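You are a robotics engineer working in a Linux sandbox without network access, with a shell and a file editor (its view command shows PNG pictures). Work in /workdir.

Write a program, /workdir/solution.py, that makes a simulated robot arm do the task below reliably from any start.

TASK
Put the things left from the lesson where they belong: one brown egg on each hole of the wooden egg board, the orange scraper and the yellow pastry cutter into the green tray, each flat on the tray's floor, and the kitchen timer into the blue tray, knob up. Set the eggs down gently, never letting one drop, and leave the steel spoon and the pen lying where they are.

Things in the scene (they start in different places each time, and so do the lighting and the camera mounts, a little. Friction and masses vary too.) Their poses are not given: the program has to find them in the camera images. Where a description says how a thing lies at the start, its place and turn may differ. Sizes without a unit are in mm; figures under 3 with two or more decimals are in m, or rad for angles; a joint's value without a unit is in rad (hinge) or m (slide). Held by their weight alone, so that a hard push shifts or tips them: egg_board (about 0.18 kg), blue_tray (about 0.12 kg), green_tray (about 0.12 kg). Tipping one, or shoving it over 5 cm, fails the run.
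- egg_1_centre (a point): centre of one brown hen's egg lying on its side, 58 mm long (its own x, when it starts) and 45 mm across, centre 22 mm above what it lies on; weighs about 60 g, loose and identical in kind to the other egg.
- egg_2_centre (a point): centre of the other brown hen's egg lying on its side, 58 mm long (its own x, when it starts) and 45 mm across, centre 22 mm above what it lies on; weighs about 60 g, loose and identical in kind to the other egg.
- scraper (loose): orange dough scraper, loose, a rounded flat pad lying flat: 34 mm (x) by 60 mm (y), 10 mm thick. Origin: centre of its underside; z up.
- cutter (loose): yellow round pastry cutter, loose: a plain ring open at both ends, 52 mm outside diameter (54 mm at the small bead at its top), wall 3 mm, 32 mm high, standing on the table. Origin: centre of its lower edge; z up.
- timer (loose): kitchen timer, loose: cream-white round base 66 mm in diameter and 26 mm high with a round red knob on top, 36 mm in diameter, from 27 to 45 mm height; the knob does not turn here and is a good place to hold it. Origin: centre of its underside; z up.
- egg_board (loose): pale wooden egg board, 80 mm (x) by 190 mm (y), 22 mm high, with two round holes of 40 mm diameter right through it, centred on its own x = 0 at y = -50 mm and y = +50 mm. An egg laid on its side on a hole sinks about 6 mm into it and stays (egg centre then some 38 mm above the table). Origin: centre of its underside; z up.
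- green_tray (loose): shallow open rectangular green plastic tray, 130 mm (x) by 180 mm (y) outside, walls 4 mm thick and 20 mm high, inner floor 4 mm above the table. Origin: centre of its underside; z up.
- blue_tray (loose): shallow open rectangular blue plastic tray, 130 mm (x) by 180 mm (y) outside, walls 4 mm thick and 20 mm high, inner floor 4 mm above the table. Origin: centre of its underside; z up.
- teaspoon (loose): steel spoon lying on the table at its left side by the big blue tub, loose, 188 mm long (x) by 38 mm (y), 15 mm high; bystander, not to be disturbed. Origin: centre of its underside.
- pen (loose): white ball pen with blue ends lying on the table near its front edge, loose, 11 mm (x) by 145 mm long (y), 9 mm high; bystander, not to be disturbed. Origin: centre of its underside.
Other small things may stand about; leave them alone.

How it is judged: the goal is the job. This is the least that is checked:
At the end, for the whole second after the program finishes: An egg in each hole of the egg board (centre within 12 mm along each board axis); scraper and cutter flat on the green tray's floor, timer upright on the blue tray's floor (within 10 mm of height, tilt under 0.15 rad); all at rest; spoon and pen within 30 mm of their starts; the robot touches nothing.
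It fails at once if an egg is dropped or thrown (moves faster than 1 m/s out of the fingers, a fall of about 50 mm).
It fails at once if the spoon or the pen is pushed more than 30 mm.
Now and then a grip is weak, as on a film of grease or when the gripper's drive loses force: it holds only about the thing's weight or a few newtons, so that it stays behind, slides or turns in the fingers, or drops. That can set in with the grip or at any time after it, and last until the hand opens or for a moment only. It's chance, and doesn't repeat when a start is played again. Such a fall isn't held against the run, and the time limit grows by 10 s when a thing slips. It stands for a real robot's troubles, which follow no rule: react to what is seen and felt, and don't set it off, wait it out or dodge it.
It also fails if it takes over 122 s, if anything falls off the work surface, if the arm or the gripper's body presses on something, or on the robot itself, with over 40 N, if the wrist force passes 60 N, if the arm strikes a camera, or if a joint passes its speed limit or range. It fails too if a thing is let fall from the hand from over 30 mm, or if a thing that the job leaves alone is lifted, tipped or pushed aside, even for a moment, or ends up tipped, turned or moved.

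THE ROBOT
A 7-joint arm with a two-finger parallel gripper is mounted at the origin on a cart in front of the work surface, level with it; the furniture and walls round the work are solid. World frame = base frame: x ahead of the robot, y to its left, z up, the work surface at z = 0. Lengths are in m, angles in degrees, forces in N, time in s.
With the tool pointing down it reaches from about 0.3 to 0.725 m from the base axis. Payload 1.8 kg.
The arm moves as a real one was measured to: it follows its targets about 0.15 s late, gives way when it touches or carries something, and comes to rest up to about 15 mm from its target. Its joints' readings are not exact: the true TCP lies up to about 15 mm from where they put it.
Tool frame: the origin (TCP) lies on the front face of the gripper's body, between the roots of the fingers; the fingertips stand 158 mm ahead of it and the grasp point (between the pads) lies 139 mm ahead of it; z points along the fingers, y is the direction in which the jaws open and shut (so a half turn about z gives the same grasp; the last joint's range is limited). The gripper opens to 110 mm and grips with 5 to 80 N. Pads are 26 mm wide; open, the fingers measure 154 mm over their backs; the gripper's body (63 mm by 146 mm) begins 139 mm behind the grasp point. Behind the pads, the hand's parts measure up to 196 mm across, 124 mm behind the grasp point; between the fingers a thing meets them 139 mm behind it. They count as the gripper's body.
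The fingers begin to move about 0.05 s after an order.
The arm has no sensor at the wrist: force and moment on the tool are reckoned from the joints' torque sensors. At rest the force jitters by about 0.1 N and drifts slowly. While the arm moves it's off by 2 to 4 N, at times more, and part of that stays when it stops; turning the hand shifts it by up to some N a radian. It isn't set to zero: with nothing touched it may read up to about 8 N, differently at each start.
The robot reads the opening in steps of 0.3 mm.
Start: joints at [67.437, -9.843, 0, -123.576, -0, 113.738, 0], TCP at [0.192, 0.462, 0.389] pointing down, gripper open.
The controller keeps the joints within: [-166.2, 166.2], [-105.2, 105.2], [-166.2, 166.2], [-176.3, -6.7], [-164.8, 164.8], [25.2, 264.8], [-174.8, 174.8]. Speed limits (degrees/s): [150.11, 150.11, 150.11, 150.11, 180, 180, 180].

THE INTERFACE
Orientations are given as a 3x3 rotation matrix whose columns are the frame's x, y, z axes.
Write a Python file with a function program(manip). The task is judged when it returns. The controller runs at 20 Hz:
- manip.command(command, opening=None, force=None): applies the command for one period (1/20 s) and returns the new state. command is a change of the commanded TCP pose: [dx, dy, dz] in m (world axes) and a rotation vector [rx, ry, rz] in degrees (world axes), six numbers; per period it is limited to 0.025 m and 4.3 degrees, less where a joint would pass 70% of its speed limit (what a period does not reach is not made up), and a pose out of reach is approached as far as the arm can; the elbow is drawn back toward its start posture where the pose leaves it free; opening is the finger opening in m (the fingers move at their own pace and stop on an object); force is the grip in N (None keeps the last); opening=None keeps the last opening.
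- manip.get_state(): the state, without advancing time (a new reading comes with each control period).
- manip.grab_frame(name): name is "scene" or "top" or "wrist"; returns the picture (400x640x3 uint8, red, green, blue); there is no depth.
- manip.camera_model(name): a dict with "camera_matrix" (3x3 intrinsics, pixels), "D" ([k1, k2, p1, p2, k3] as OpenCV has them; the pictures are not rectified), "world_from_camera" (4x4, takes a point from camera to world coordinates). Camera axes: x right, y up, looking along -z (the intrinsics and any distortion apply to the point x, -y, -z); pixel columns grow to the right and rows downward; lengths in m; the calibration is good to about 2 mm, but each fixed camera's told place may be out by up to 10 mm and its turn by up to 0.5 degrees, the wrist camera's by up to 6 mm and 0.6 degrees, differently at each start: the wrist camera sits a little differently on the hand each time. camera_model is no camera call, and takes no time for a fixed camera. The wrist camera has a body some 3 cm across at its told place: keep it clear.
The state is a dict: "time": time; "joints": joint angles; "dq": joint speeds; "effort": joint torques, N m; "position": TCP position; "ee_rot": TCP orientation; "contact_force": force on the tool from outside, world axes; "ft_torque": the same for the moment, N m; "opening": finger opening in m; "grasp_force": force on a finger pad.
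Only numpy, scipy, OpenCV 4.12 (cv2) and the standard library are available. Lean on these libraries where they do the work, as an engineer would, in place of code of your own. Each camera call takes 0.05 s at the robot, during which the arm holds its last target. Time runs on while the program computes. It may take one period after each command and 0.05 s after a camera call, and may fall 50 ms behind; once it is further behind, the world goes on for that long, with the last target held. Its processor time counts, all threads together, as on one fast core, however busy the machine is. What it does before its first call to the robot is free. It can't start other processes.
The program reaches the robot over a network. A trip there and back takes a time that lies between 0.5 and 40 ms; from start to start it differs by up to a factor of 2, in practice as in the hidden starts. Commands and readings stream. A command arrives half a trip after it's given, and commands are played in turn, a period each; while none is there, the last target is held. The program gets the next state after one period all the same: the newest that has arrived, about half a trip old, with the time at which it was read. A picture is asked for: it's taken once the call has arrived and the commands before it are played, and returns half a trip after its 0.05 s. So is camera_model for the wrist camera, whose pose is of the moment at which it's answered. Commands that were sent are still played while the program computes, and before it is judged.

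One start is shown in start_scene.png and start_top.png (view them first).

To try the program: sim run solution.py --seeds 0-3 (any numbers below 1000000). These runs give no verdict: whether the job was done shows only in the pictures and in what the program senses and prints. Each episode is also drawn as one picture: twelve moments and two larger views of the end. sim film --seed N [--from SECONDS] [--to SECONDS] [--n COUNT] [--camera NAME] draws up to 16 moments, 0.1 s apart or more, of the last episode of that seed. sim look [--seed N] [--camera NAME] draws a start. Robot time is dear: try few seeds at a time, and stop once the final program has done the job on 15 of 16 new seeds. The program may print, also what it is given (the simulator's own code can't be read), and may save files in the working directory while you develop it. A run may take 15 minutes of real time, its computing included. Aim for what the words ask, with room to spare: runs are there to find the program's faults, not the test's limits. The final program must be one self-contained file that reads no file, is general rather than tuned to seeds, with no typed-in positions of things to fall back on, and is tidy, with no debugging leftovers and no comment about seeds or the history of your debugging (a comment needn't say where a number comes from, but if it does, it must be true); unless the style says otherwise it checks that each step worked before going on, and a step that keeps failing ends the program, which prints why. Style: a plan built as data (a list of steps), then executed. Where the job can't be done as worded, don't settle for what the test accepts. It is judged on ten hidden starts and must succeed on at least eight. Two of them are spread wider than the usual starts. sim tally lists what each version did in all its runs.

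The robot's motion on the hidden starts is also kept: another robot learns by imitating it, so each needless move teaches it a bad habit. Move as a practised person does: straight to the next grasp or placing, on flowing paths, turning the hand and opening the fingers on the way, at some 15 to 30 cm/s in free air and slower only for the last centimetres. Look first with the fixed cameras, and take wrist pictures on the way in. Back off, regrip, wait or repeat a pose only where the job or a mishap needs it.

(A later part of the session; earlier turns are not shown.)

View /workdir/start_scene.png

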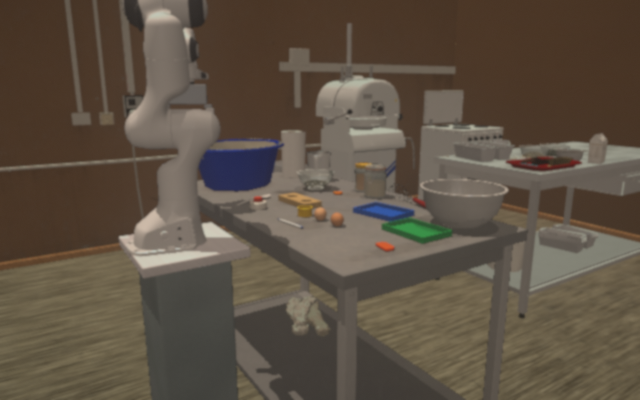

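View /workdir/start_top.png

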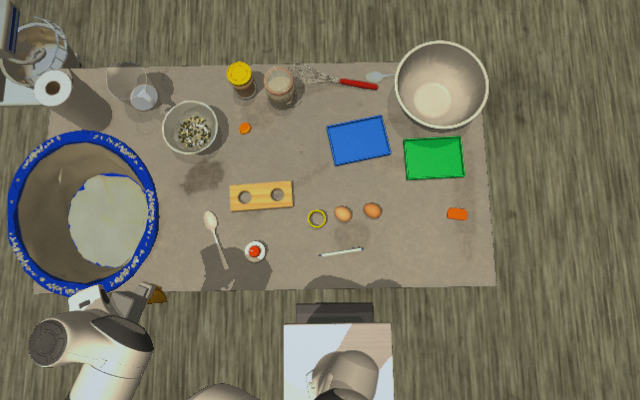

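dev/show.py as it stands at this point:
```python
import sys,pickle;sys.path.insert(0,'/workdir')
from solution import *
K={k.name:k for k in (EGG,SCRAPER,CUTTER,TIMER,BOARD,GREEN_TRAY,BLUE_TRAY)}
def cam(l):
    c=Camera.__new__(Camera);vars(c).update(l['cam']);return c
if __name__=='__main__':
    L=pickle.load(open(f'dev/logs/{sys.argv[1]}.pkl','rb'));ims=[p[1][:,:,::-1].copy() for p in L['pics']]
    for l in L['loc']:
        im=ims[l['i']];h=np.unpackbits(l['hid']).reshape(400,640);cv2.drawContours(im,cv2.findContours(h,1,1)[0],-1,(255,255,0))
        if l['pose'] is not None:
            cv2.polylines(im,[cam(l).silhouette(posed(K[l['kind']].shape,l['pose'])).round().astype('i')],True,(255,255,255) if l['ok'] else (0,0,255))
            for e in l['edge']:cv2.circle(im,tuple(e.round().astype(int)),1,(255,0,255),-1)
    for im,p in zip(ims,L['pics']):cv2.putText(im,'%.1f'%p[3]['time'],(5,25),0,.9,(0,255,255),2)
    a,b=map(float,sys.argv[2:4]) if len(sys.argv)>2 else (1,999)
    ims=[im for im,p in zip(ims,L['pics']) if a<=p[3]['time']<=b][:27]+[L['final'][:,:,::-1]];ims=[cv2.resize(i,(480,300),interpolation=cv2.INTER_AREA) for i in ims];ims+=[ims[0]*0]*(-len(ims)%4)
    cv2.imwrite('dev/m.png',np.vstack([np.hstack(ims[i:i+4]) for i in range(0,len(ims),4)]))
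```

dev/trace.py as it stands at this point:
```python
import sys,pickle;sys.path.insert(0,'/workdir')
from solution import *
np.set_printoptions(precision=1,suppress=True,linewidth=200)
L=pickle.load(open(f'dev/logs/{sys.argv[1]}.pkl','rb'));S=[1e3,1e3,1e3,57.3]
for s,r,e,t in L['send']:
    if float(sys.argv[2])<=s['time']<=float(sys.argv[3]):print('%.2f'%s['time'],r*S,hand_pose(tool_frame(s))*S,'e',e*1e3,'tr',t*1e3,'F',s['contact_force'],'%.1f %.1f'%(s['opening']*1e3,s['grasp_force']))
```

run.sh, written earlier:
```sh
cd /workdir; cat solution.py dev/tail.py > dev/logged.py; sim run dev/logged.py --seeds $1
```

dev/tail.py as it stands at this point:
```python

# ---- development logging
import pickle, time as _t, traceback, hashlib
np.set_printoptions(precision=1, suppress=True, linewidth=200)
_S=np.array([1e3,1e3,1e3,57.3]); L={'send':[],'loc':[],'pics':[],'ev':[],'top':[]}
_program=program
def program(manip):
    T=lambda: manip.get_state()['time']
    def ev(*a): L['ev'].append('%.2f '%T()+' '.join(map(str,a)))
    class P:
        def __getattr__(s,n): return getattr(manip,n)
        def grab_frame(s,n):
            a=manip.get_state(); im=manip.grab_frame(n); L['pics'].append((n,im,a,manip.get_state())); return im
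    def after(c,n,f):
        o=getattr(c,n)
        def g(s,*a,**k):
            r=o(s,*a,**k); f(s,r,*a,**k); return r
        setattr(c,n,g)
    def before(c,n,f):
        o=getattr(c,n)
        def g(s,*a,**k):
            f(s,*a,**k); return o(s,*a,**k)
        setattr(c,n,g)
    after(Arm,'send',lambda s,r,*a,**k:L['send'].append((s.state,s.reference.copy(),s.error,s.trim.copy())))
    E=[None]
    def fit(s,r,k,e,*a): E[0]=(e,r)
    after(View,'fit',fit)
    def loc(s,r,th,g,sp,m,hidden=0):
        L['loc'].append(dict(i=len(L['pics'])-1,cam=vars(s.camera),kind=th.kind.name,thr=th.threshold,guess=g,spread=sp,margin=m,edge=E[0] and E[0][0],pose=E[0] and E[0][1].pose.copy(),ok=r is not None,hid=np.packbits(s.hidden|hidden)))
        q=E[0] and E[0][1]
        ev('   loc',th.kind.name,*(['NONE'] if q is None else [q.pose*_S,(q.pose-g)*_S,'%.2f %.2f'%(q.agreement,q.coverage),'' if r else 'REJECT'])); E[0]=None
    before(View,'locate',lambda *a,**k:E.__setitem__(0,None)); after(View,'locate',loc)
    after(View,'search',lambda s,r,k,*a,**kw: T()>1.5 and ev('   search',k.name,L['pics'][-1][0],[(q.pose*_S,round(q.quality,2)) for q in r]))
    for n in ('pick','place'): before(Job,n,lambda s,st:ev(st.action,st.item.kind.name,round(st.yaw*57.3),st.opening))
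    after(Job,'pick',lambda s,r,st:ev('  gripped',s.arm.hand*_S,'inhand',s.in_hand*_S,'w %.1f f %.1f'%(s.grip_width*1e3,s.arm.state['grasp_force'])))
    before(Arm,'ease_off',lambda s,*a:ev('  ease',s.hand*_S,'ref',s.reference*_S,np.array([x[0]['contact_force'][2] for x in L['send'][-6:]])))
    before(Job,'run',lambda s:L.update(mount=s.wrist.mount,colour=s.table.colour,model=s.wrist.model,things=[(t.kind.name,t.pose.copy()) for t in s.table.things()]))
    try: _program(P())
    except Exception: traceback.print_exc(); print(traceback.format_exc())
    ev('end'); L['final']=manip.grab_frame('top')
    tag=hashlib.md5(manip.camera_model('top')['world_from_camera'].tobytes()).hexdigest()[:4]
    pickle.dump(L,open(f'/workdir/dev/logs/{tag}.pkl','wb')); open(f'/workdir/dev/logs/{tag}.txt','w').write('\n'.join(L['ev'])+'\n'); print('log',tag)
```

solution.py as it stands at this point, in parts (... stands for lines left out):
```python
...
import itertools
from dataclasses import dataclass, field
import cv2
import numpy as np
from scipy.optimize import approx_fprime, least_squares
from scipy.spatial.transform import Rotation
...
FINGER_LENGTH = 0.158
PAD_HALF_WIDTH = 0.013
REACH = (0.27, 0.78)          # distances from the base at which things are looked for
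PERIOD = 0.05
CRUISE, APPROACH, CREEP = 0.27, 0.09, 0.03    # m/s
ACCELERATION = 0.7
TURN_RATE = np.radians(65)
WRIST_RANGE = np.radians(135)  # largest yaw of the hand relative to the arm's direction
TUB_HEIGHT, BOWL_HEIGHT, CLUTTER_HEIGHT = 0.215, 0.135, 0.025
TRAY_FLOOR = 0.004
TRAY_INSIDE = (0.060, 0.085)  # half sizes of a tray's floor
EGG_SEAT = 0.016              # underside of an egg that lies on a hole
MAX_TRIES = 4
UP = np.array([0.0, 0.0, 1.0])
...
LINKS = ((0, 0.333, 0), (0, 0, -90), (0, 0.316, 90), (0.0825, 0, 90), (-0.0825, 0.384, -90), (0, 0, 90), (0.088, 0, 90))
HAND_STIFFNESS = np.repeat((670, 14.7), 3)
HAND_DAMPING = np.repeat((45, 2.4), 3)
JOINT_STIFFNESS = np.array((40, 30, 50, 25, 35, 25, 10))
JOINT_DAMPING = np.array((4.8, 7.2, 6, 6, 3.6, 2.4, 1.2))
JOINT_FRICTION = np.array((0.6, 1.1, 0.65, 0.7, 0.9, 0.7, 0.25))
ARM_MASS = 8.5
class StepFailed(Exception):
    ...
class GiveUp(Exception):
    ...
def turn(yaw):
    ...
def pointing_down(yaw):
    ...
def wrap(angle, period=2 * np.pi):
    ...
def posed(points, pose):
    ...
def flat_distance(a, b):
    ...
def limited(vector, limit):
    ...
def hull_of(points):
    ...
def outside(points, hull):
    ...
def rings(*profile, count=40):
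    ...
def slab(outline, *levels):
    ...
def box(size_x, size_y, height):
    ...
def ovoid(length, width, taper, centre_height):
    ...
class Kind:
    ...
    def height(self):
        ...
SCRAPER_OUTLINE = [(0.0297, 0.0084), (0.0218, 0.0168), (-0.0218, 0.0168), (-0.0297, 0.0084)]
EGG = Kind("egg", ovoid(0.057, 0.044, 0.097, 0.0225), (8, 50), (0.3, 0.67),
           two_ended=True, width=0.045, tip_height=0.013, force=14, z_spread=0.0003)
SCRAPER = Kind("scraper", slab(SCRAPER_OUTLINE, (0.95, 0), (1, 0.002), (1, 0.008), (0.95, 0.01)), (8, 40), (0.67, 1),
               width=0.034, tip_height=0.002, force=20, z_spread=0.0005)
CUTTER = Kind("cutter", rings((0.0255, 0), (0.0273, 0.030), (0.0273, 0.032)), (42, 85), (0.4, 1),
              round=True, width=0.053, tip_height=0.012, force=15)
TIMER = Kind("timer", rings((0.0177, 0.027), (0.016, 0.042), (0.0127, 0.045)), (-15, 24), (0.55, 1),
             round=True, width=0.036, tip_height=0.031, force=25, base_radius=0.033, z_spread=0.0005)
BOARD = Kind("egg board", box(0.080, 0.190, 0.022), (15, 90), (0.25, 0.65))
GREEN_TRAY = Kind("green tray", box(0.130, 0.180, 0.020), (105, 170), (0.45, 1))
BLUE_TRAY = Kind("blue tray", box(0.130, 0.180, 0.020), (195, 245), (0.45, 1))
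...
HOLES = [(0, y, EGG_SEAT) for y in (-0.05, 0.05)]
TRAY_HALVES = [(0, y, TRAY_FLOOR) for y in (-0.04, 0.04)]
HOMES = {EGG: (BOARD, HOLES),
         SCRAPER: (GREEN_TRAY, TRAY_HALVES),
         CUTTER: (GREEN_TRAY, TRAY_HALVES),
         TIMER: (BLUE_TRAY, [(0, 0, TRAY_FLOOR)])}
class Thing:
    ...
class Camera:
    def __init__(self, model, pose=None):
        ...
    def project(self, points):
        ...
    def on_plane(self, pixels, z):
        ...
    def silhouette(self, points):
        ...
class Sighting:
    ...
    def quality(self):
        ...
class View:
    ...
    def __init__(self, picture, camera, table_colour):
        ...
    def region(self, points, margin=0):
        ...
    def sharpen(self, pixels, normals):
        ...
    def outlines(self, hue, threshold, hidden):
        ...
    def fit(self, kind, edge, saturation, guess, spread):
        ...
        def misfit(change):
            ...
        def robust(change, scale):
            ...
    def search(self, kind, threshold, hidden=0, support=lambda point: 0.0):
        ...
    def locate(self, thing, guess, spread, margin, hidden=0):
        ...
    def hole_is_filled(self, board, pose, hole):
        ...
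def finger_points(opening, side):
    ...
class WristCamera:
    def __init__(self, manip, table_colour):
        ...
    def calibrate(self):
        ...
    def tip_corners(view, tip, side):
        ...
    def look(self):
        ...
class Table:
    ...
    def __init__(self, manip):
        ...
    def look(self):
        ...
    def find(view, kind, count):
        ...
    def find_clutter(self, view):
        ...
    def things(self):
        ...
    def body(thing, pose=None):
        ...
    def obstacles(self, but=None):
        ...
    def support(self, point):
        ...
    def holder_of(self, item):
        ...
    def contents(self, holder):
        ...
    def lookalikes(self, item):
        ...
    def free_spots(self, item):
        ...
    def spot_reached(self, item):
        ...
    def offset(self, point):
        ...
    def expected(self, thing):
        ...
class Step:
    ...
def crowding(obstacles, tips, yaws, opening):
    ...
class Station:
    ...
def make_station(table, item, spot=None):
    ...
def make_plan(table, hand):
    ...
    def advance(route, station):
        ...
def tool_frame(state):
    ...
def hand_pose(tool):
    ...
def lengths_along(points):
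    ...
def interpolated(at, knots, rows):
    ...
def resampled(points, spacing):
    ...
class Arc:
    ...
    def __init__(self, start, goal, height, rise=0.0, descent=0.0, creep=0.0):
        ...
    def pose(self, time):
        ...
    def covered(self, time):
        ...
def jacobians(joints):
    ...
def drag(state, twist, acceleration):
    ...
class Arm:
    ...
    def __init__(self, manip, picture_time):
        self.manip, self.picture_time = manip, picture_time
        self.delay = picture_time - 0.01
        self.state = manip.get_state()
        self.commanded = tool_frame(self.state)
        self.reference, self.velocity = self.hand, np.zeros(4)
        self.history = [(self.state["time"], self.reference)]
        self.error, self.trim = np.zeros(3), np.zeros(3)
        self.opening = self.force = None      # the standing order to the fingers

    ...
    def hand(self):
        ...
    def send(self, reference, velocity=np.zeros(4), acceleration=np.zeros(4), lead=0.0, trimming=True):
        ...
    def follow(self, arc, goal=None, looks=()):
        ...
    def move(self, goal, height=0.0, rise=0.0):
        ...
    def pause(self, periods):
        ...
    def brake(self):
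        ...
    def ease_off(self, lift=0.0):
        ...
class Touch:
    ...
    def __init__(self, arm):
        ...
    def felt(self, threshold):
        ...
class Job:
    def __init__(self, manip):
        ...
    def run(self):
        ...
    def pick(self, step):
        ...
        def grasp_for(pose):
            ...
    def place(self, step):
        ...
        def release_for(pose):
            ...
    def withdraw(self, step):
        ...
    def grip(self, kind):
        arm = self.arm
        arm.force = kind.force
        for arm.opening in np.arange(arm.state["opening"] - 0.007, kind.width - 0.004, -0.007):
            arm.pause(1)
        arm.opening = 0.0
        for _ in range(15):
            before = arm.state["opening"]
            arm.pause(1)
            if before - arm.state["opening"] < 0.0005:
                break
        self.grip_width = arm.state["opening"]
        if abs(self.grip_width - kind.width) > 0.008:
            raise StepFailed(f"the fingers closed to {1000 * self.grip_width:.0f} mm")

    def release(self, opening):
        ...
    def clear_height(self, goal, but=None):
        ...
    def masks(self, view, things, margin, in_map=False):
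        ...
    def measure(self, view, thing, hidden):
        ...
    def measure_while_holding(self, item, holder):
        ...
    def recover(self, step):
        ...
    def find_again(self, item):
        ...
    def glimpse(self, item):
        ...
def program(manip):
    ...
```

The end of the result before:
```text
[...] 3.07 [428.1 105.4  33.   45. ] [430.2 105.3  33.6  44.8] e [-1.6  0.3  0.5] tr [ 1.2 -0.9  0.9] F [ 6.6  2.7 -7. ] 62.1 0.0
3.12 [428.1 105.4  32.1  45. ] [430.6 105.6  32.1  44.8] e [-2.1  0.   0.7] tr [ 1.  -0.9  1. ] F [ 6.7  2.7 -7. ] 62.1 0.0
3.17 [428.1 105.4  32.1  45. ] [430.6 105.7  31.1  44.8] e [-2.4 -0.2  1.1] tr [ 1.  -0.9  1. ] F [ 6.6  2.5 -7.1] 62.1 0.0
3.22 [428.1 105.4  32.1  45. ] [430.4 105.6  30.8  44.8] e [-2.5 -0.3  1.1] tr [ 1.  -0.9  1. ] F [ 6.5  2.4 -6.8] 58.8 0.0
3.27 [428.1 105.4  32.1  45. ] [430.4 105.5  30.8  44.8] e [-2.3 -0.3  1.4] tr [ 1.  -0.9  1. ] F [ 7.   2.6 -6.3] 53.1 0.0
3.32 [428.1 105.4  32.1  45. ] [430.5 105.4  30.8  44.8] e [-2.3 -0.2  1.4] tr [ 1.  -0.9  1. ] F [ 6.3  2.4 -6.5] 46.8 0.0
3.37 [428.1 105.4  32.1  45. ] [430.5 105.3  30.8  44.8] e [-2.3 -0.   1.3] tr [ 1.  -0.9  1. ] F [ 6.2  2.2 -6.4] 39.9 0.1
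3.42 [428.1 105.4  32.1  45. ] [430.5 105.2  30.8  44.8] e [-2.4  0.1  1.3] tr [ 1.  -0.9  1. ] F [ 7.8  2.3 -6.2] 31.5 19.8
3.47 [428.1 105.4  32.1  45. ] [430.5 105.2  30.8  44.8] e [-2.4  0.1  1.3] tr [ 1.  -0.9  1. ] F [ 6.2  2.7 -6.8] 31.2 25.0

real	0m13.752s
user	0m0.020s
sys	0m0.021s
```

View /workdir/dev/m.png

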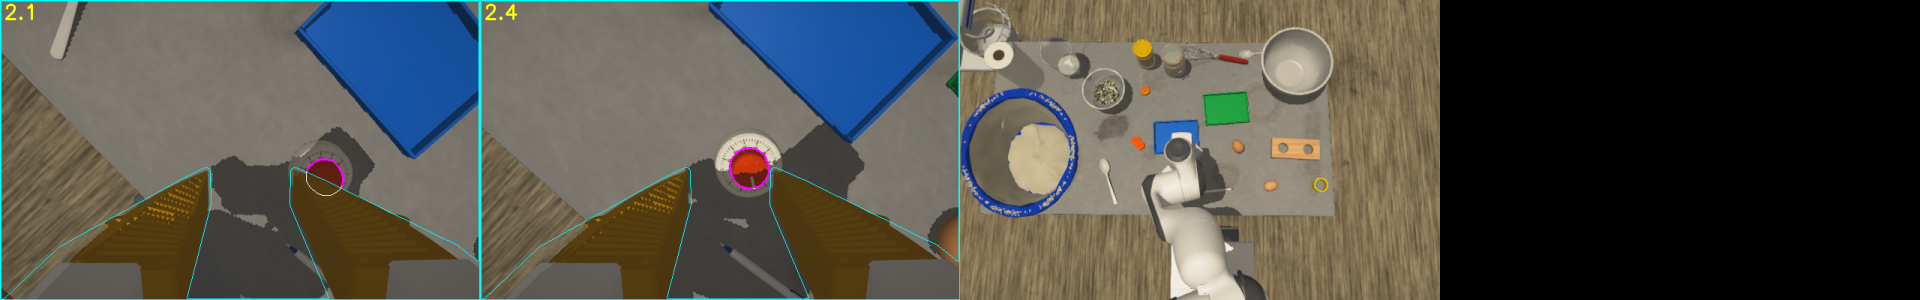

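```bash
cd /workdir; sed -i 's/s.in_hand\*_S/s.in_hand*1e3/; s/traceback.print_exc(); //' dev/tail.py; sed -i 's/self.delay = picture_time - 0.01/self.delay = picture_time/; s/if abs(self.grip_width - kind.width) > 0.008:/if not -0.012 < self.grip_width - kind.width < 0.006:      # the pads give a little/' solution.py; time bash dev/run.sh 0; cat dev/logs/cd0c.txt; python3 dev/show.py cd0c; python3 dev/trace.py cd0c 3.4 9
```

View /workdir/dev/m.png

```text
seed 0: ran (31.68 s, 0.5 s of it while the program computed)
  peaks (forces smoothed over 0.04 s; joint_speed as a share of its limit): {'wrist_N': 8.21, 'joint_speed': 0.41}
  printed:
    place timer: it slipped out of the fingers
    done: everything is in its place
    log cd0c
seed 0 drawn, picture: /workdir/pics/film_37_0.png
1 run
0.48 pick timer 45 0.062
2.15    loc timer [428.4 105.3   1.1 -89.8] [ 0.9 -4.1  1.1  5.3] 1.00 0.56 
2.47    loc timer [428.2 105.4   1.1 -95.6] [-0.2  0.1 -0.  -0.4] 1.00 1.00 
3.57   gripped [430.3 105.2  31.8  44.8] inhand [ -1.3   0.  -30.7] w 30.9 f 24.7
3.57 place timer 45 0.049999999999999996
4.53    search timer wrist [(array([428.8, 104.1,   1.3, -41.4]), np.float64(1.0))]
4.75    search timer wrist [(array([428.9, 104.1,   1.3, -42.9]), np.float64(1.0))]
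4.84 pick timer 45 0.062
5.16    loc timer [428.5 104.    1.4 -43.3] [-0.4 -0.1  0.1 -0.3] 1.00 1.00 
5.28    loc timer [429.  104.1   1.3 -43.1] [ 0.3  0.  -0.  -0.1] 1.00 1.00 
6.38   gripped [430.4 103.9  31.5  44.7] inhand [ -0.9   0.  -30.2] w 29.1 f 24.6
6.38 place timer 45 0.049999999999999996
7.14    loc timer [499.8 123.9  54.7  44.7] [ 0.2  0.   0.1 -0.1] 1.00 0.56 
7.14    loc blue tray [571.  144.9   2.5   2.6] [ 0.3 -0.7  1.4 -0.5] 1.00 0.72 
7.41    loc timer [554.1 138.3  39.6  44.8] [ 0.1 -0.1  0.1  0.1] 1.00 0.56 
7.41    loc blue tray [570.5 145.1   2.5   2.6] [-0.5  0.2  0.  -0.5] 1.00 0.72 
8.11   ease [568.1 145.1  36.3  44.8] ref [571.  145.6  32.1  45. ] [-7.6 -7.5 -7.5 -7.3 -7.5  0.5]
8.47    loc timer [568.  144.8   6.8  45. ] [-2.5 -0.3  0.3 -0. ] 1.00 1.00 
8.47 pick scraper 41 0.06
9.34    loc scraper [545.8 299.8   1.9  40.3] [ 1.   0.5 -0.2 -0.4] 0.88 1.00 
9.61    loc scraper [545.3 300.    2.2  40.3] [-0.5  0.2  0.2 -0.4] 0.88 1.00 
10.66   gripped [544.1 300.9   4.8  40.5] inhand [ 0.3 -0.  -2.6] w 30.0 f 20.0
10.66 place scraper 38 0.048
12.28    loc scraper [663.4  33.7  76.3  37. ] [-0.1  0.1  0.2 -0.5] 0.82 0.44 
12.28    loc green tray [687.9 -61.    4.4   4.2] [-2.4 -1.8  2.4 -0.4] 1.00 0.50 
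12.54    loc scraper [680.4  -8.6  53.9  36.9] [ 0.1  0.2  0.5 -0.4] 0.81 0.44 
12.54    loc green tray [688.1 -61.2   4.3   4.3] [ 0.2 -0.2 -0.1 -0.4] 1.00 0.56 
13.24   ease [684.3 -21.6   9.   37.2] ref [684.7 -21.7   6.3  37.5] [-5.6 -5.4 -5.4 -5.6 -5.5  5. ]
13.56    loc scraper [688.6 -24.    8.5  36. ] [ 3.5 -2.7  0.2 -1.5] 0.83 0.78 
13.56 pick egg 34 0.071
14.47    loc egg [ 528.4 -104.8    3.7   35.7] [ 1.6 -0.1 -0.   1.3] 1.00 1.00 
14.74    loc egg [ 528.6 -105.1    3.6   35.6] [ 0.2 -0.3 -0.1  1.3] 1.00 1.00 
15.89   gripped [ 531.2 -105.7   15.9   35.4] inhand [ -1.8   0.  -12.3] w 39.3 f 14.0
15.89 place egg -15 0.059
17.16    loc egg [ 520.9 -311.5   63.8   -3.9] [ 0.5  0.3  0.  -0.1] 1.00 0.28 REJECT
17.16    loc egg board [ 516.2 -338.4    4.4   -3.5] [-2.7 -0.8  0.7 -0.5] 1.00 0.56 
17.43    loc egg [ 518.4 -364.3   57.4  -12.9] [0.7 0.3 0.  0.8] 1.00 0.28 REJECT
17.43    loc egg board [ 515.9 -339.     3.5   -3.5] [-0.3 -0.5 -0.8 -0.5] 1.00 0.67 
18.07   ease [ 515.9 -388.9   33.2  -15.5] ref [ 514.6 -389.3   29.2  -15. ] [-7.9 -7.8 -7.1 -6.5 -6.2 -1.9]
18.39 pick cutter -30 0.079
19.31    loc cutter [ 370.3 -427.7    3.1    8.8] [-0.6 -0.4 -0.9  3.3] 1.00 0.72 
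19.57    loc cutter [ 371.3 -427.9    4.3    6.6] [ 1.  -0.2  1.3  1.1] 1.00 1.00 
20.67   gripped [ 371.7 -428.4   15.5  -30.2] inhand [ -0.6   0.  -11.1] w 48.9 f 15.0
20.67 place cutter -30 0.067
22.73    loc cutter [ 655.6 -135.9   88.7  -29.4] [-0.2 -0.2 -0.3  0.2] 1.00 0.61 
22.73    loc green tray [693.5 -67.1   1.9   2.8] [ 5.5 -5.9 -2.5 -1.9] 1.00 0.67 
23.00    loc cutter [ 685.5 -108.6   55.6  -30.6] [-0.1 -0.2 -0.3 -0.8] 1.00 0.61 
23.00    loc green tray [693.1 -66.3   2.5   2.7] [ 0.8 -0.5  0.1 -2. ] 1.00 0.61 
23.65   ease [ 694.1 -105.1   19.6  -29.6] ref [ 695.5 -106.6   14.8  -30. ] [-6.5 -6.  -5.8 -5.5 -6.3  3.2]
23.97    loc cutter [ 693.4 -104.7    8.1  -28.4] [-1.5  1.5  1.5  1.6] 1.00 0.94 
23.97 pick egg -75 0.071
25.48    loc egg [ 371.7 -231.3    3.4  -77.3] [ 2.1  1.4 -0.2 -2.4] 1.00 0.67 
25.80    loc egg [ 371.  -232.7    3.   -74.5] [-0.6 -1.4 -0.5  0.4] 1.00 1.00 
27.30   gripped [ 372.3 -234.2   14.3  -74.6] inhand [ -1.7  -0.  -11.3] w 38.4 f 14.0
27.30 place egg -75 0.059
28.12    loc egg [ 447.1 -261.    68.3  -77.3] [-0.8  0.4 -0.6 -2.8] 0.71 0.44 
28.12    loc egg board [ 516.2 -339.     6.    -3.8] [ 0.1 -0.3  2.1 -0.8] 1.00 0.78 
28.38    loc egg [ 498.8 -283.3   55.5  -77.8] [-0.4 -0.6 -0.  -3.1] 0.96 0.33 
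28.38    loc egg board [ 515.  -337.3    5.9   -3.9] [-1.2  1.7  0.4 -0.9] 1.00 0.72 
28.98   ease [ 516.6 -288.    36.7  -74.5] ref [ 518.9 -289.2   31.8  -75. ] [-7.2 -7.  -6.8 -6.4 -6.  -3.8]
30.24 end
3.42 [428.2 105.4  32.4  45. ] [430.5 105.4  31.9  44.8] e [-2.2 -0.1  0.5] tr [ 0.9 -0.9  1.7] F [ 6.3  2.3 -6.4] 39.9 0.0
3.47 [428.2 105.4  32.4  45. ] [430.4 105.3  31.9  44.8] e [-2.3  0.   0.5] tr [ 0.9 -0.9  1.7] F [ 7.6  2.3 -6.6] 31.5 15.7
3.52 [428.2 105.4  32.4  45. ] [430.3 105.2  31.8  44.8] e [-2.3  0.1  0.5] tr [ 0.9 -0.9  1.7] F [ 5.9  2.4 -6.9] 30.9 24.7
3.57 [428.2 105.4  32.4  45. ] [430.3 105.2  31.8  44.8] e [-2.1  0.2  0.6] tr [ 0.9 -0.9  1.7] F [ 6.1  2.7 -6.5] 30.9 24.7
3.62 [428.2 105.4  34.6  45. ] [430.3 105.2  31.8  44.8] e [-2.1  0.2  0.6] tr [ 0.7 -0.8  1.8] F [ 6.1  2.7 -7.1] 30.9 24.6
3.67 [428.2 105.4  37.1  45. ] [430.4 105.2  32.   44.8] e [-2.1  0.2  0.6] tr [ 0.5 -0.8  1.8] F [ 5.3  2.5 -4.3] 30.9 8.0
3.72 [428.2 105.4  41.4  45. ] [431.  105.7  33.1  44.8] e [-2.2  0.2  1.8] tr [ 0.3 -0.8  2. ] F [ 5.1  2.5 -7.5] 31.5 5.0
3.77 [428.5 105.5  47.   45. ] [432.1 106.7  36.4  44.8] e [-2.8 -0.3  3.2] tr [ 0.1 -0.8  2.2] F [ 5.3  2.3 -7.7] 30.6 4.6
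3.82 [429.2 105.7  53.7  45. ] [433.4 107.9  42.2  44.9] e [-3.9 -1.3  3.6] tr [-0.2 -0.9  2.4] F [ 5.9  2.  -7.1] 28.8 4.6
3.87 [431.5 106.4  60.   45. ] [434.9 109.   49.8  45.1] e [-5.1 -2.5  3. ] tr [-0.5 -1.   2.5] F [ 5.   2.1 -7.1] 15.6 0.0
3.92 [434.1 107.1  65.   45. ] [436.4 109.7  58.1  45.2] e [-5.9 -3.4  1.7] tr [-0.9 -1.2  2.7] F [ 4.4  2.6 -6.6] 5.4 0.0
3.97 [436.1 107.7  68.8  45. ] [438.9 110.2  66.1  45.2] e [-5.6 -3.5 -0.1] tr [-1.4 -1.5  2.6] F [ 4.3  2.7 -5.7] 1.8 0.0
4.02 [437.4 108.1  71.3  45. ] [440.9 110.5  72.5  45.2] e [-5.6 -3.3 -2.7] tr [-1.9 -1.8  2.4] F [ 5.5  3.9 -4.2] 0.6 0.0
4.07 [438.1 108.3  72.5  45. ] [440.8 110.2  76.3  45.2] e [-5.5 -3.  -5. ] tr [-2.3 -2.   2. ] F [ 5.2  4.  -4.5] 0.6 0.0
4.12 [438.1 108.3  72.5  45. ] [439.7 109.6  77.8  45.1] e [-3.8 -2.2 -5.9] tr [-2.6 -2.2  1.6] F [ 5.4  3.4 -5. ] 0.6 0.0
4.17 [438.1 108.3  72.5  45. ] [438.4 108.8  77.6  45.1] e [-1.8 -1.4 -5.7] tr [-2.6 -2.2  1.6] F [ 5.5  3.8 -6.1] 0.6 0.0
4.22 [438.1 108.3  72.5  45. ] [436.6 108.1  76.3  45.1] e [-0.3 -0.6 -5. ] tr [-2.6 -2.2  1.6] F [ 6.4  3.9 -5.4] 5.1 0.0
4.27 [438.1 108.3  72.5  45. ] [434.3 107.4  74.6  45. ] e [ 1.5  0.1 -3.8] tr [-2.6 -2.2  1.6] F [ 5.5  3.  -6.7] 14.7 0.0
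4.32 [438.1 108.3  72.5  45. ] [432.8 106.9  73.6  45.1] e [ 3.8  0.9 -2.1] tr [-2.6 -2.2  1.6] F [ 5.4  3.3 -7. ] 26.1 0.0
4.37 [438.1 108.3  72.5  45. ] [432.3 106.8  73.2  45.1] e [ 5.3  1.3 -1. ] tr [-2.6 -2.2  1.6] F [ 5.3  3.1 -7.1] 38.1 0.0
4.42 [438.1 108.3  72.5  45. ] [432.3 106.8  73.3  45.1] e [ 5.8  1.4 -0.7] tr [-2.6 -2.2  1.6] F [ 5.7  3.3 -6.5] 45.9 0.0
4.47 [438.1 108.3  72.5  45. ] [432.3 106.8  73.3  45.1] e [ 5.8  1.4 -0.8] tr [-2.6 -2.2  1.6] F [ 5.5  3.2 -6.9] 48.6 0.0
4.58 [438.1 108.3  72.5  45. ] [432.4 106.6  73.4  45.1] e [ 5.7  1.5 -0.8] tr [-2.6 -2.2  1.6] F [ 5.5  3.2 -6.8] 49.8 0.0
4.63 [438.1 108.3  72.5  45. ] [432.5 106.5  73.5  45.1] e [ 5.6  1.7 -0.9] tr [-2.6 -2.2  1.6] F [ 5.5  3.3 -6.5] 50.1 0.0
4.68 [438.1 108.3  72.5  45. ] [432.5 106.4  73.5  45.1] e [ 5.6  1.8 -0.9] tr [-2.6 -2.2  1.6] F [ 5.2  3.1 -6.6] 50.1 0.0
4.89 [438.  108.2  74.7  45. ] [432.7 106.1  73.6  45.1] e [ 5.5  1.8 -1. ] tr [-2.  -2.   1.5] F [ 5.3  3.2 -7. ] 50.1 0.0
4.94 [437.7 108.1  76.8  45. ] [432.7 106.1  73.6  45.1] e [5.3 2.1 0.4] tr [-1.5 -1.8  1.5] F [ 5.2  3.1 -6.9] 50.1 0.0
4.99 [437.  107.8  80.1  45. ] [433.5 106.3  74.4  45.1] e [5.3 2.1 0.9] tr [-1.  -1.6  1.6] F [ 4.4  2.7 -8.3] 50.1 0.0
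5.04 [435.8 107.2  82.9  45. ] [435.5 106.9  76.8  45.1] e [4.3 1.9 1.8] tr [-0.6 -1.4  1.8] F [ 5.7  2.8 -7.1] 50.1 0.0
5.09 [434.  106.4  84.3  45. ] [436.  107.2  79.8  45.1] e [1.8 1.  2.3] tr [-0.4 -1.3  2. ] F [ 6.2  3.1 -6.1] 50.1 0.0
5.21 [430.2 104.7  78.1  45. ] [429.1 104.8  80.8  45. ] e [0.2 0.2 2.2] tr [-0.4 -1.3  2.2] F [ 5.2  2.3 -4.7] 60.0 0.0
5.33 [428.9 104.1  65.5  45. ] [422.1 102.2  73.3  45. ] e [3.3 0.9 0.8] tr [-0.1 -1.2  2.3] F [ 4.7  2.1 -6.2] 61.8 0.0
5.38 [428.9 104.1  60.5  45. ] [422.5 102.3  68.7  44.9] e [ 7.5  2.3 -0.7] tr [ 0.5 -1.   2.2] F [ 4.1  2.8 -5.9] 61.8 0.0
5.42 [428.9 104.1  58.1  45. ] [423.8 102.7  64.3  44.9] e [ 6.6  1.9 -1.5] tr [ 1.1 -0.9  2.1] F [ 4.2  1.9 -6. ] 62.1 0.0
5.47 [428.9 104.1  56.9  45. ] [425.8 103.5  60.2  44.8] e [ 5.1  1.4 -2.2] tr [ 1.6 -0.7  1.9] F [ 5.   2.2 -5.6] 62.1 0.0
5.53 [428.9 104.1  54.1  45. ] [427.  104.   56.1  44.8] e [ 3.   0.6 -1.3] tr [ 1.9 -0.7  1.8] F [ 5.6  1.8 -6.4] 62.1 0.0
5.58 [429.  104.1  50.4  45. ] [427.3 103.9  52.8  44.8] e [1.9 0.1 1.2] tr [ 2.1 -0.7  1.9] F [ 5.3  2.2 -6.9] 62.1 0.0
5.62 [429.  104.1  46.5  45. ] [427.6 103.9  50.4  44.8] e [1.6 0.2 2.2] tr [ 2.2 -0.7  2.1] F [ 4.8  2.4 -6.2] 62.1 0.0
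5.67 [429.  104.1  42.5  45. ] [428.3 104.2  48.2  44.8] e [1.3 0.2 1.2] tr [ 2.4 -0.6  2.2] F [ 5.1  2.  -5.6] 62.1 0.0
5.72 [429.  104.1  39.1  45. ] [429.1 104.5  45.6  44.8] e [ 0.7 -0.1 -0.4] tr [ 2.4 -0.7  2.2] F [ 5.5  1.8 -5.6] 62.1 0.0
5.78 [429.  104.1  36.3  45. ] [429.9 104.7  42.7  44.8] e [-0.1 -0.4 -1.8] tr [ 2.4 -0.7  2. ] F [ 5.1  2.3 -5.8] 62.1 0.0
5.83 [429.  104.1  34.4  45. ] [430.7 104.8  39.7  44.8] e [-0.9 -0.6 -2.5] tr [ 2.3 -0.8  1.7] F [ 5.   2.5 -6.5] 62.1 0.0
5.88 [429.  104.1  33.3  45. ] [431.2 104.9  37.1  44.8] e [-1.7 -0.7 -2.5] tr [ 2.2 -0.8  1.5] F [ 5.6  2.6 -6.4] 62.1 0.0
5.92 [429.  104.1  32.5  45. ] [431.5 104.8  34.9  44.8] e [-2.3 -0.8 -2.1] tr [ 2.  -0.9  1.3] F [ 5.7  2.3 -6.5] 62.1 0.0
5.97 [429.  104.1  32.3  45. ] [431.4 104.5  33.2  44.7] e [-2.5 -0.7 -1.2] tr [ 1.7 -1.   1.2] F [ 5.6  2.2 -6.3] 62.1 0.0
6.03 [429.  104.1  32.3  45. ] [431.1 104.3  32.1  44.7] e [-2.4 -0.4 -0.4] tr [ 1.7 -1.   1.2] F [ 5.6  2.7 -6.6] 62.1 0.0
6.08 [429.  104.1  32.3  45. ] [430.7 104.1  31.7  44.7] e [-2.1 -0.2  0.2] tr [ 1.7 -1.   1.2] F [ 5.3  2.7 -6.5] 58.8 0.0
6.12 [429.  104.1  32.3  45. ] [430.5 104.   31.5  44.7] e [-1.7  0.   0.6] tr [ 1.7 -1.   1.2] F [ 5.2  2.7 -6.8] 53.1 0.0
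6.17 [429.  104.1  32.3  45. ] [430.5 103.9  31.6  44.7] e [-1.5  0.1  0.7] tr [ 1.7 -1.   1.2] F [ 5.3  2.8 -6.6] 46.8 0.0
6.22 [429.  104.1  32.3  45. ] [430.5 103.9  31.6  44.7] e [-1.5  0.2  0.7] tr [ 1.7 -1.   1.2] F [ 5.9  2.8 -6.2] 39.9 0.0
6.28 [429.  104.1  32.3  45. ] [430.5 103.9  31.5  44.7] e [-1.5  0.2  0.7] tr [ 1.7 -1.   1.2] F [ 6.9  2.  -6.1] 31.5 9.9
6.33 [429.  104.1  32.3  45. ] [430.5 103.9  31.5  44.7] e [-1.5  0.1  0.7] tr [ 1.7 -1.   1.2] F [ 5.7  2.8 -8.1] 29.1 24.6
6.38 [429.  104.1  32.3  45. ] [430.4 103.9  31.5  44.7] e [-1.5  0.1  0.7] tr [ 1.7 -1.   1.2] F [ 5.8  3.1 -8. ] 29.1 24.6
6.42 [429.  104.1  34.5  45. ] [430.4 103.9  31.5  44.7] e [-1.4  0.2  0.8] tr [ 1.6 -1.   1.2] F [ 5.5  2.9 -7.9] 29.1 24.6
6.47 [429.  104.1  37.   45. ] [430.5 103.8  31.5  44.7] e [-1.4  0.2  0.8] tr [ 1.4 -0.9  1.3] F [ 5.7  3.2 -7.7] 29.1 24.6
6.53 [429.  104.1  41.3  45. ] [431.1 104.   32.2  44.7] e [-1.5  0.3  2.2] tr [ 1.3 -0.9  1.5] F [ 5.   2.5 -9.9] 29.1 24.6
6.58 [429.3 104.2  46.9  45. ] [432.5 104.6  34.9  44.8] e [-2.1  0.1  4. ] tr [ 1.1 -0.9  1.8] F [  5.2   2.9 -10.2] 29.1 24.6
6.62 [430.  104.4  53.5  45. ] [434.2 105.6  40.   44.8] e [-3.5 -0.6  5. ] tr [ 0.8 -0.9  2.1] F [ 5.   2.9 -9.6] 29.1 24.6
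6.67 [432.3 105.1  59.8  45. ] [435.7 106.5  47.   44.8] e [-5.  -1.4  5.1] tr [ 0.6 -1.   2.3] F [ 4.8  3.7 -8.7] 29.1 24.6
6.72 [436.7 106.4  65.5  45. ] [437.3 107.4  55.   44.9] e [-5.9 -2.2  4.3] tr [ 0.4 -1.   2.4] F [ 4.9  3.5 -8.5] 29.1 24.6
6.78 [443.6 108.4  70.4  45. ] [440.1 108.5  63.1  45. ] e [-5.8 -2.6  2.7] tr [ 0.3 -1.   2.3] F [ 2.8  2.9 -7.8] 29.1 24.6
6.83 [452.7 111.1  74.2  45. ] [445.3 109.9  70.4  45. ] e [-4.9 -2.5  0.6] tr [ 0.3 -0.9  2.2] F [ 3.4  3.1 -7.9] 29.1 24.6
6.88 [463.7 114.4  77.   45. ] [452.8 111.5  76.7  45. ] e [-4.  -2.1 -1.6] tr [ 0.3 -0.9  2.1] F [ 2.4  3.4 -7.2] 29.1 24.6
6.92 [476.  118.   78.8  45. ] [462.1 113.4  81.7  45. ] e [-3.  -1.3 -3.8] tr [ 0.3 -0.8  2. ] F [ 2.9  3.1 -5.9] 29.1 24.6
6.97 [488.5 121.7  79.7  45. ] [472.9 116.   85.   45. ] e [-2.  -0.1 -5.7] tr [ 0.2 -0.8  1.9] F [ 3.   2.5 -5.5] 29.1 24.6
7.03 [500.8 125.3  80.1  45. ] [484.5 119.5  86.2  44.9] e [-0.9  0.8 -6.8] tr [ 0.2 -0.8  1.8] F [ 3.9  1.7 -7. ] 29.1 24.6
7.08 [512.5 128.8  79.9  45. ] [496.3 123.3  85.6  44.8] e [-0.1  1.  -6.8] tr [ 0.2 -0.7  1.7] F [ 4.2  2.8 -6.2] 29.1 24.6
7.19 [536.5 135.8  78.4  45. ] [524.7 131.6  80.1  44.7] e [ 0.5  0.9 -5.6] tr [ 0.2 -0.7  1.6] F [ 6.1  4.  -7.1] 29.1 24.6
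7.24 [545.3 138.2  77.2  45. ] [535.8 134.4  77.   44.7] e [-1.9  0.2 -0.8] tr [ 0.2 -0.7  1.5] F [ 7.8  4.  -8.1] 29.1 24.6
7.29 [553.2 140.4  75.5  45. ] [544.6 136.4  73.7  44.7] e [-2.7  0.4  1.6] tr [ 0.  -0.6  1.5] F [ 6.   2.7 -8.4] 29.1 24.6
7.34 [559.9 142.3  73.2  45. ] [552.3 138.3  70.7  44.7] e [-2.1  1.   3.9] tr [-0.1 -0.5  1.8] F [ 5.9  1.9 -8.4] 29.1 24.6
7.46 [569.6 145.1  64.5  45. ] [566.9 142.5  64.1  44.7] e [-1.6  1.4  5.4] tr [-0.3 -0.4  2.3] F [ 6.6  1.8 -8. ] 29.1 24.6
7.51 [570.8 145.4  60.1  45. ] [571.2 143.9  61.   44.7] e [-2.8  1.   5.3] tr [-0.5 -0.3  2.8] F [ 7.5  2.9 -7.7] 29.1 24.6
7.56 [571.2 145.6  55.8  45. ] [572.7 144.6  57.5  44.7] e [-3.   0.8  4.7] tr [-0.8 -0.2  3.3] F [ 8.1  3.1 -6.9] 29.1 24.6
7.61 [571.2 145.6  51.6  45. ] [572.2 144.8  53.7  44.6] e [-2.3  0.8  4. ] tr [-1.1 -0.1  3.7] F [ 6.7  2.9 -8.2] 29.1 24.6
7.66 [571.1 145.6  48.   45. ] [571.8 144.9  50.5  44.7] e [-1.2  0.8  3.4] tr [-1.2 -0.1  4. ] F [ 7.1  3.1 -8.2] 29.1 24.6
7.71 [571.1 145.6  45.1  45. ] [571.4 145.2  47.8  44.7] e [-0.6  0.7  2.5] tr [-1.2 -0.   4.3] F [ 6.6  3.2 -8.5] 29.1 24.6
7.76 [571.1 145.6  42.9  45. ] [570.9 145.4  45.9  44.7] e [-0.2  0.4  1.4] tr [-1.3  0.   4.4] F [ 6.5  3.4 -8.3] 29.1 24.6
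7.81 [571.1 145.6  41.2  45. ] [570.6 145.6  44.6  44.7] e [0.2 0.2 0.1] tr [-1.2  0.1  4.4] F [ 6.7  3.3 -8.2] 29.1 24.6
7.86 [571.  145.6  39.6  45. ] [570.3 145.6  43.6  44.8] e [ 0.5  0.1 -1. ] tr [-1.2  0.1  4.3] F [ 6.9  3.2 -7.6] 29.1 24.6
7.91 [571.  145.6  38.1  45. ] [569.7 145.5  42.6  44.8] e [ 0.8  0.  -1.9] tr [-1.1  0.1  4.2] F [ 7.1  3.3 -7.5] 29.1 24.6
7.96 [571.  145.6  36.6  45. ] [569.  145.5  41.4  44.8] e [ 1.3  0.1 -2.5] tr [-1.   0.1  3.9] F [ 6.5  3.1 -7.5] 29.1 24.6
8.01 [571.  145.6  35.1  45. ] [568.5 145.4  39.9  44.8] e [ 2.   0.2 -2.8] tr [-0.8  0.1  3.6] F [ 6.5  3.2 -7.3] 29.1 24.6
8.06 [571.  145.6  33.6  45. ] [568.2 145.3  38.2  44.8] e [ 2.5  0.2 -2.8] tr [-0.5  0.1  3.4] F [ 6.9  3.3 -7.5] 29.1 24.6
8.11 [571.  145.6  32.1  45. ] [568.1 145.1  36.3  44.8] e [ 2.8  0.3 -2.6] tr [-0.2  0.2  3.1] F [5.1 3.5 0.5] 29.1 25.4
8.16 [571.  145.6  36.3  45. ] [568.2 145.2  36.   44.8] e [2.9 0.5 0. ] tr [-0.2  0.2  0. ] F [ 5.   2.9 -0.1] 29.1 25.0
8.21 [571.  145.6  36.3  45. ] [568.4 145.2  36.1  44.8] e [2.8 0.4 0.3] tr [-0.2  0.2  0. ] F [ 5.5  3.1 -1.4] 31.8 5.7
8.26 [571.  145.6  36.3  45. ] [568.4 145.3  36.1  44.7] e [2.6 0.4 0.2] tr [-0.2  0.2  0. ] F [ 6.9  3.3 -6.3] 36.0 0.0
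8.31 [571.  145.6  36.3  45. ] [568.4 145.3  36.1  44.7] e [2.6 0.4 0.2] tr [-0.2  0.2  0. ] F [ 6.6  3.3 -5.6] 40.8 0.0
8.36 [571.  145.6  36.3  45. ] [568.4 145.3  36.1  44.7] e [2.6 0.3 0.2] tr [-0.2  0.2  0. ] F [ 6.3  3.  -6.4] 45.9 0.0
8.41 [571.  145.6  36.3  45. ] [568.4 145.3  36.1  44.7] e [2.6 0.3 0.2] tr [-0.2  0.2  0. ] F [ 6.6  3.2 -5.7] 48.6 0.0
8.53 [571.  145.6  38.5  45. ] [568.3 145.5  36.   44.7] e [2.7 0.3 0.2] tr [0.  0.2 0. ] F [ 6.3  3.1 -6.3] 49.8 0.0
8.57 [571.  145.6  41.   45. ] [568.4 145.5  36.1  44.7] e [2.7 0.2 1.2] tr [0.3 0.2 0.1] F [ 6.1  3.  -6.1] 50.1 0.0
8.62 [571.  145.6  45.2  45. ] [569.5 145.9  37.   44.7] e [2.7 0.1 2.1] tr [0.6 0.2 0.4] F [ 5.4  2.5 -8.2] 50.1 0.0
8.68 [571.  146.   50.6  45. ] [572.2 146.7  40.1  44.7] e [ 1.5 -0.3  3.2] tr [0.7 0.2 0.6] F [ 5.7  2.8 -8.1] 50.1 0.0
8.72 [570.8 146.9  56.6  45. ] [574.9 147.6  45.5  44.8] e [-1.1 -1.   3.7] tr [0.6 0.1 0.9] F [ 6.3  2.8 -7.3] 50.1 0.0
8.78 [570.4 149.5  62.   44.9] [576.3 148.6  52.1  44.9] e [-3.9 -1.7  3.3] tr [ 0.3 -0.   1.1] F [ 7.3  1.9 -6.6] 50.1 0.0
8.82 [569.5 154.4  66.9  44.8] [575.7 150.9  58.6  45. ] e [-5.4 -2.   2.5] tr [ 0.  -0.1  1.2] F [ 6.7  1.2 -6.1] 50.1 0.0
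8.88 [568.3 161.7  70.9  44.7] [573.5 156.1  64.1  45.1] e [-5.2 -2.3  1.7] tr [-0.  -0.1  1.2] F [ 6.2  0.8 -6. ] 50.1 0.0
8.93 [566.6 171.3  74.   44.4] [570.5 164.2  68.7  45.2] e [-3.7 -3.4  1.2] tr [-0.  -0.1  1.1] F [ 5.9  0.8 -5.2] 54.0 0.0
8.97 [564.7 182.7  76.3  44.1] [567.2 174.3  72.3  45.1] e [-1.8 -4.9  0.9] tr [-0.  -0.1  1.1] F [ 5.3  0.  -5.2] 57.9 0.0

real	1m32.066s
user	0m0.038s
sys	0m0.015s
```

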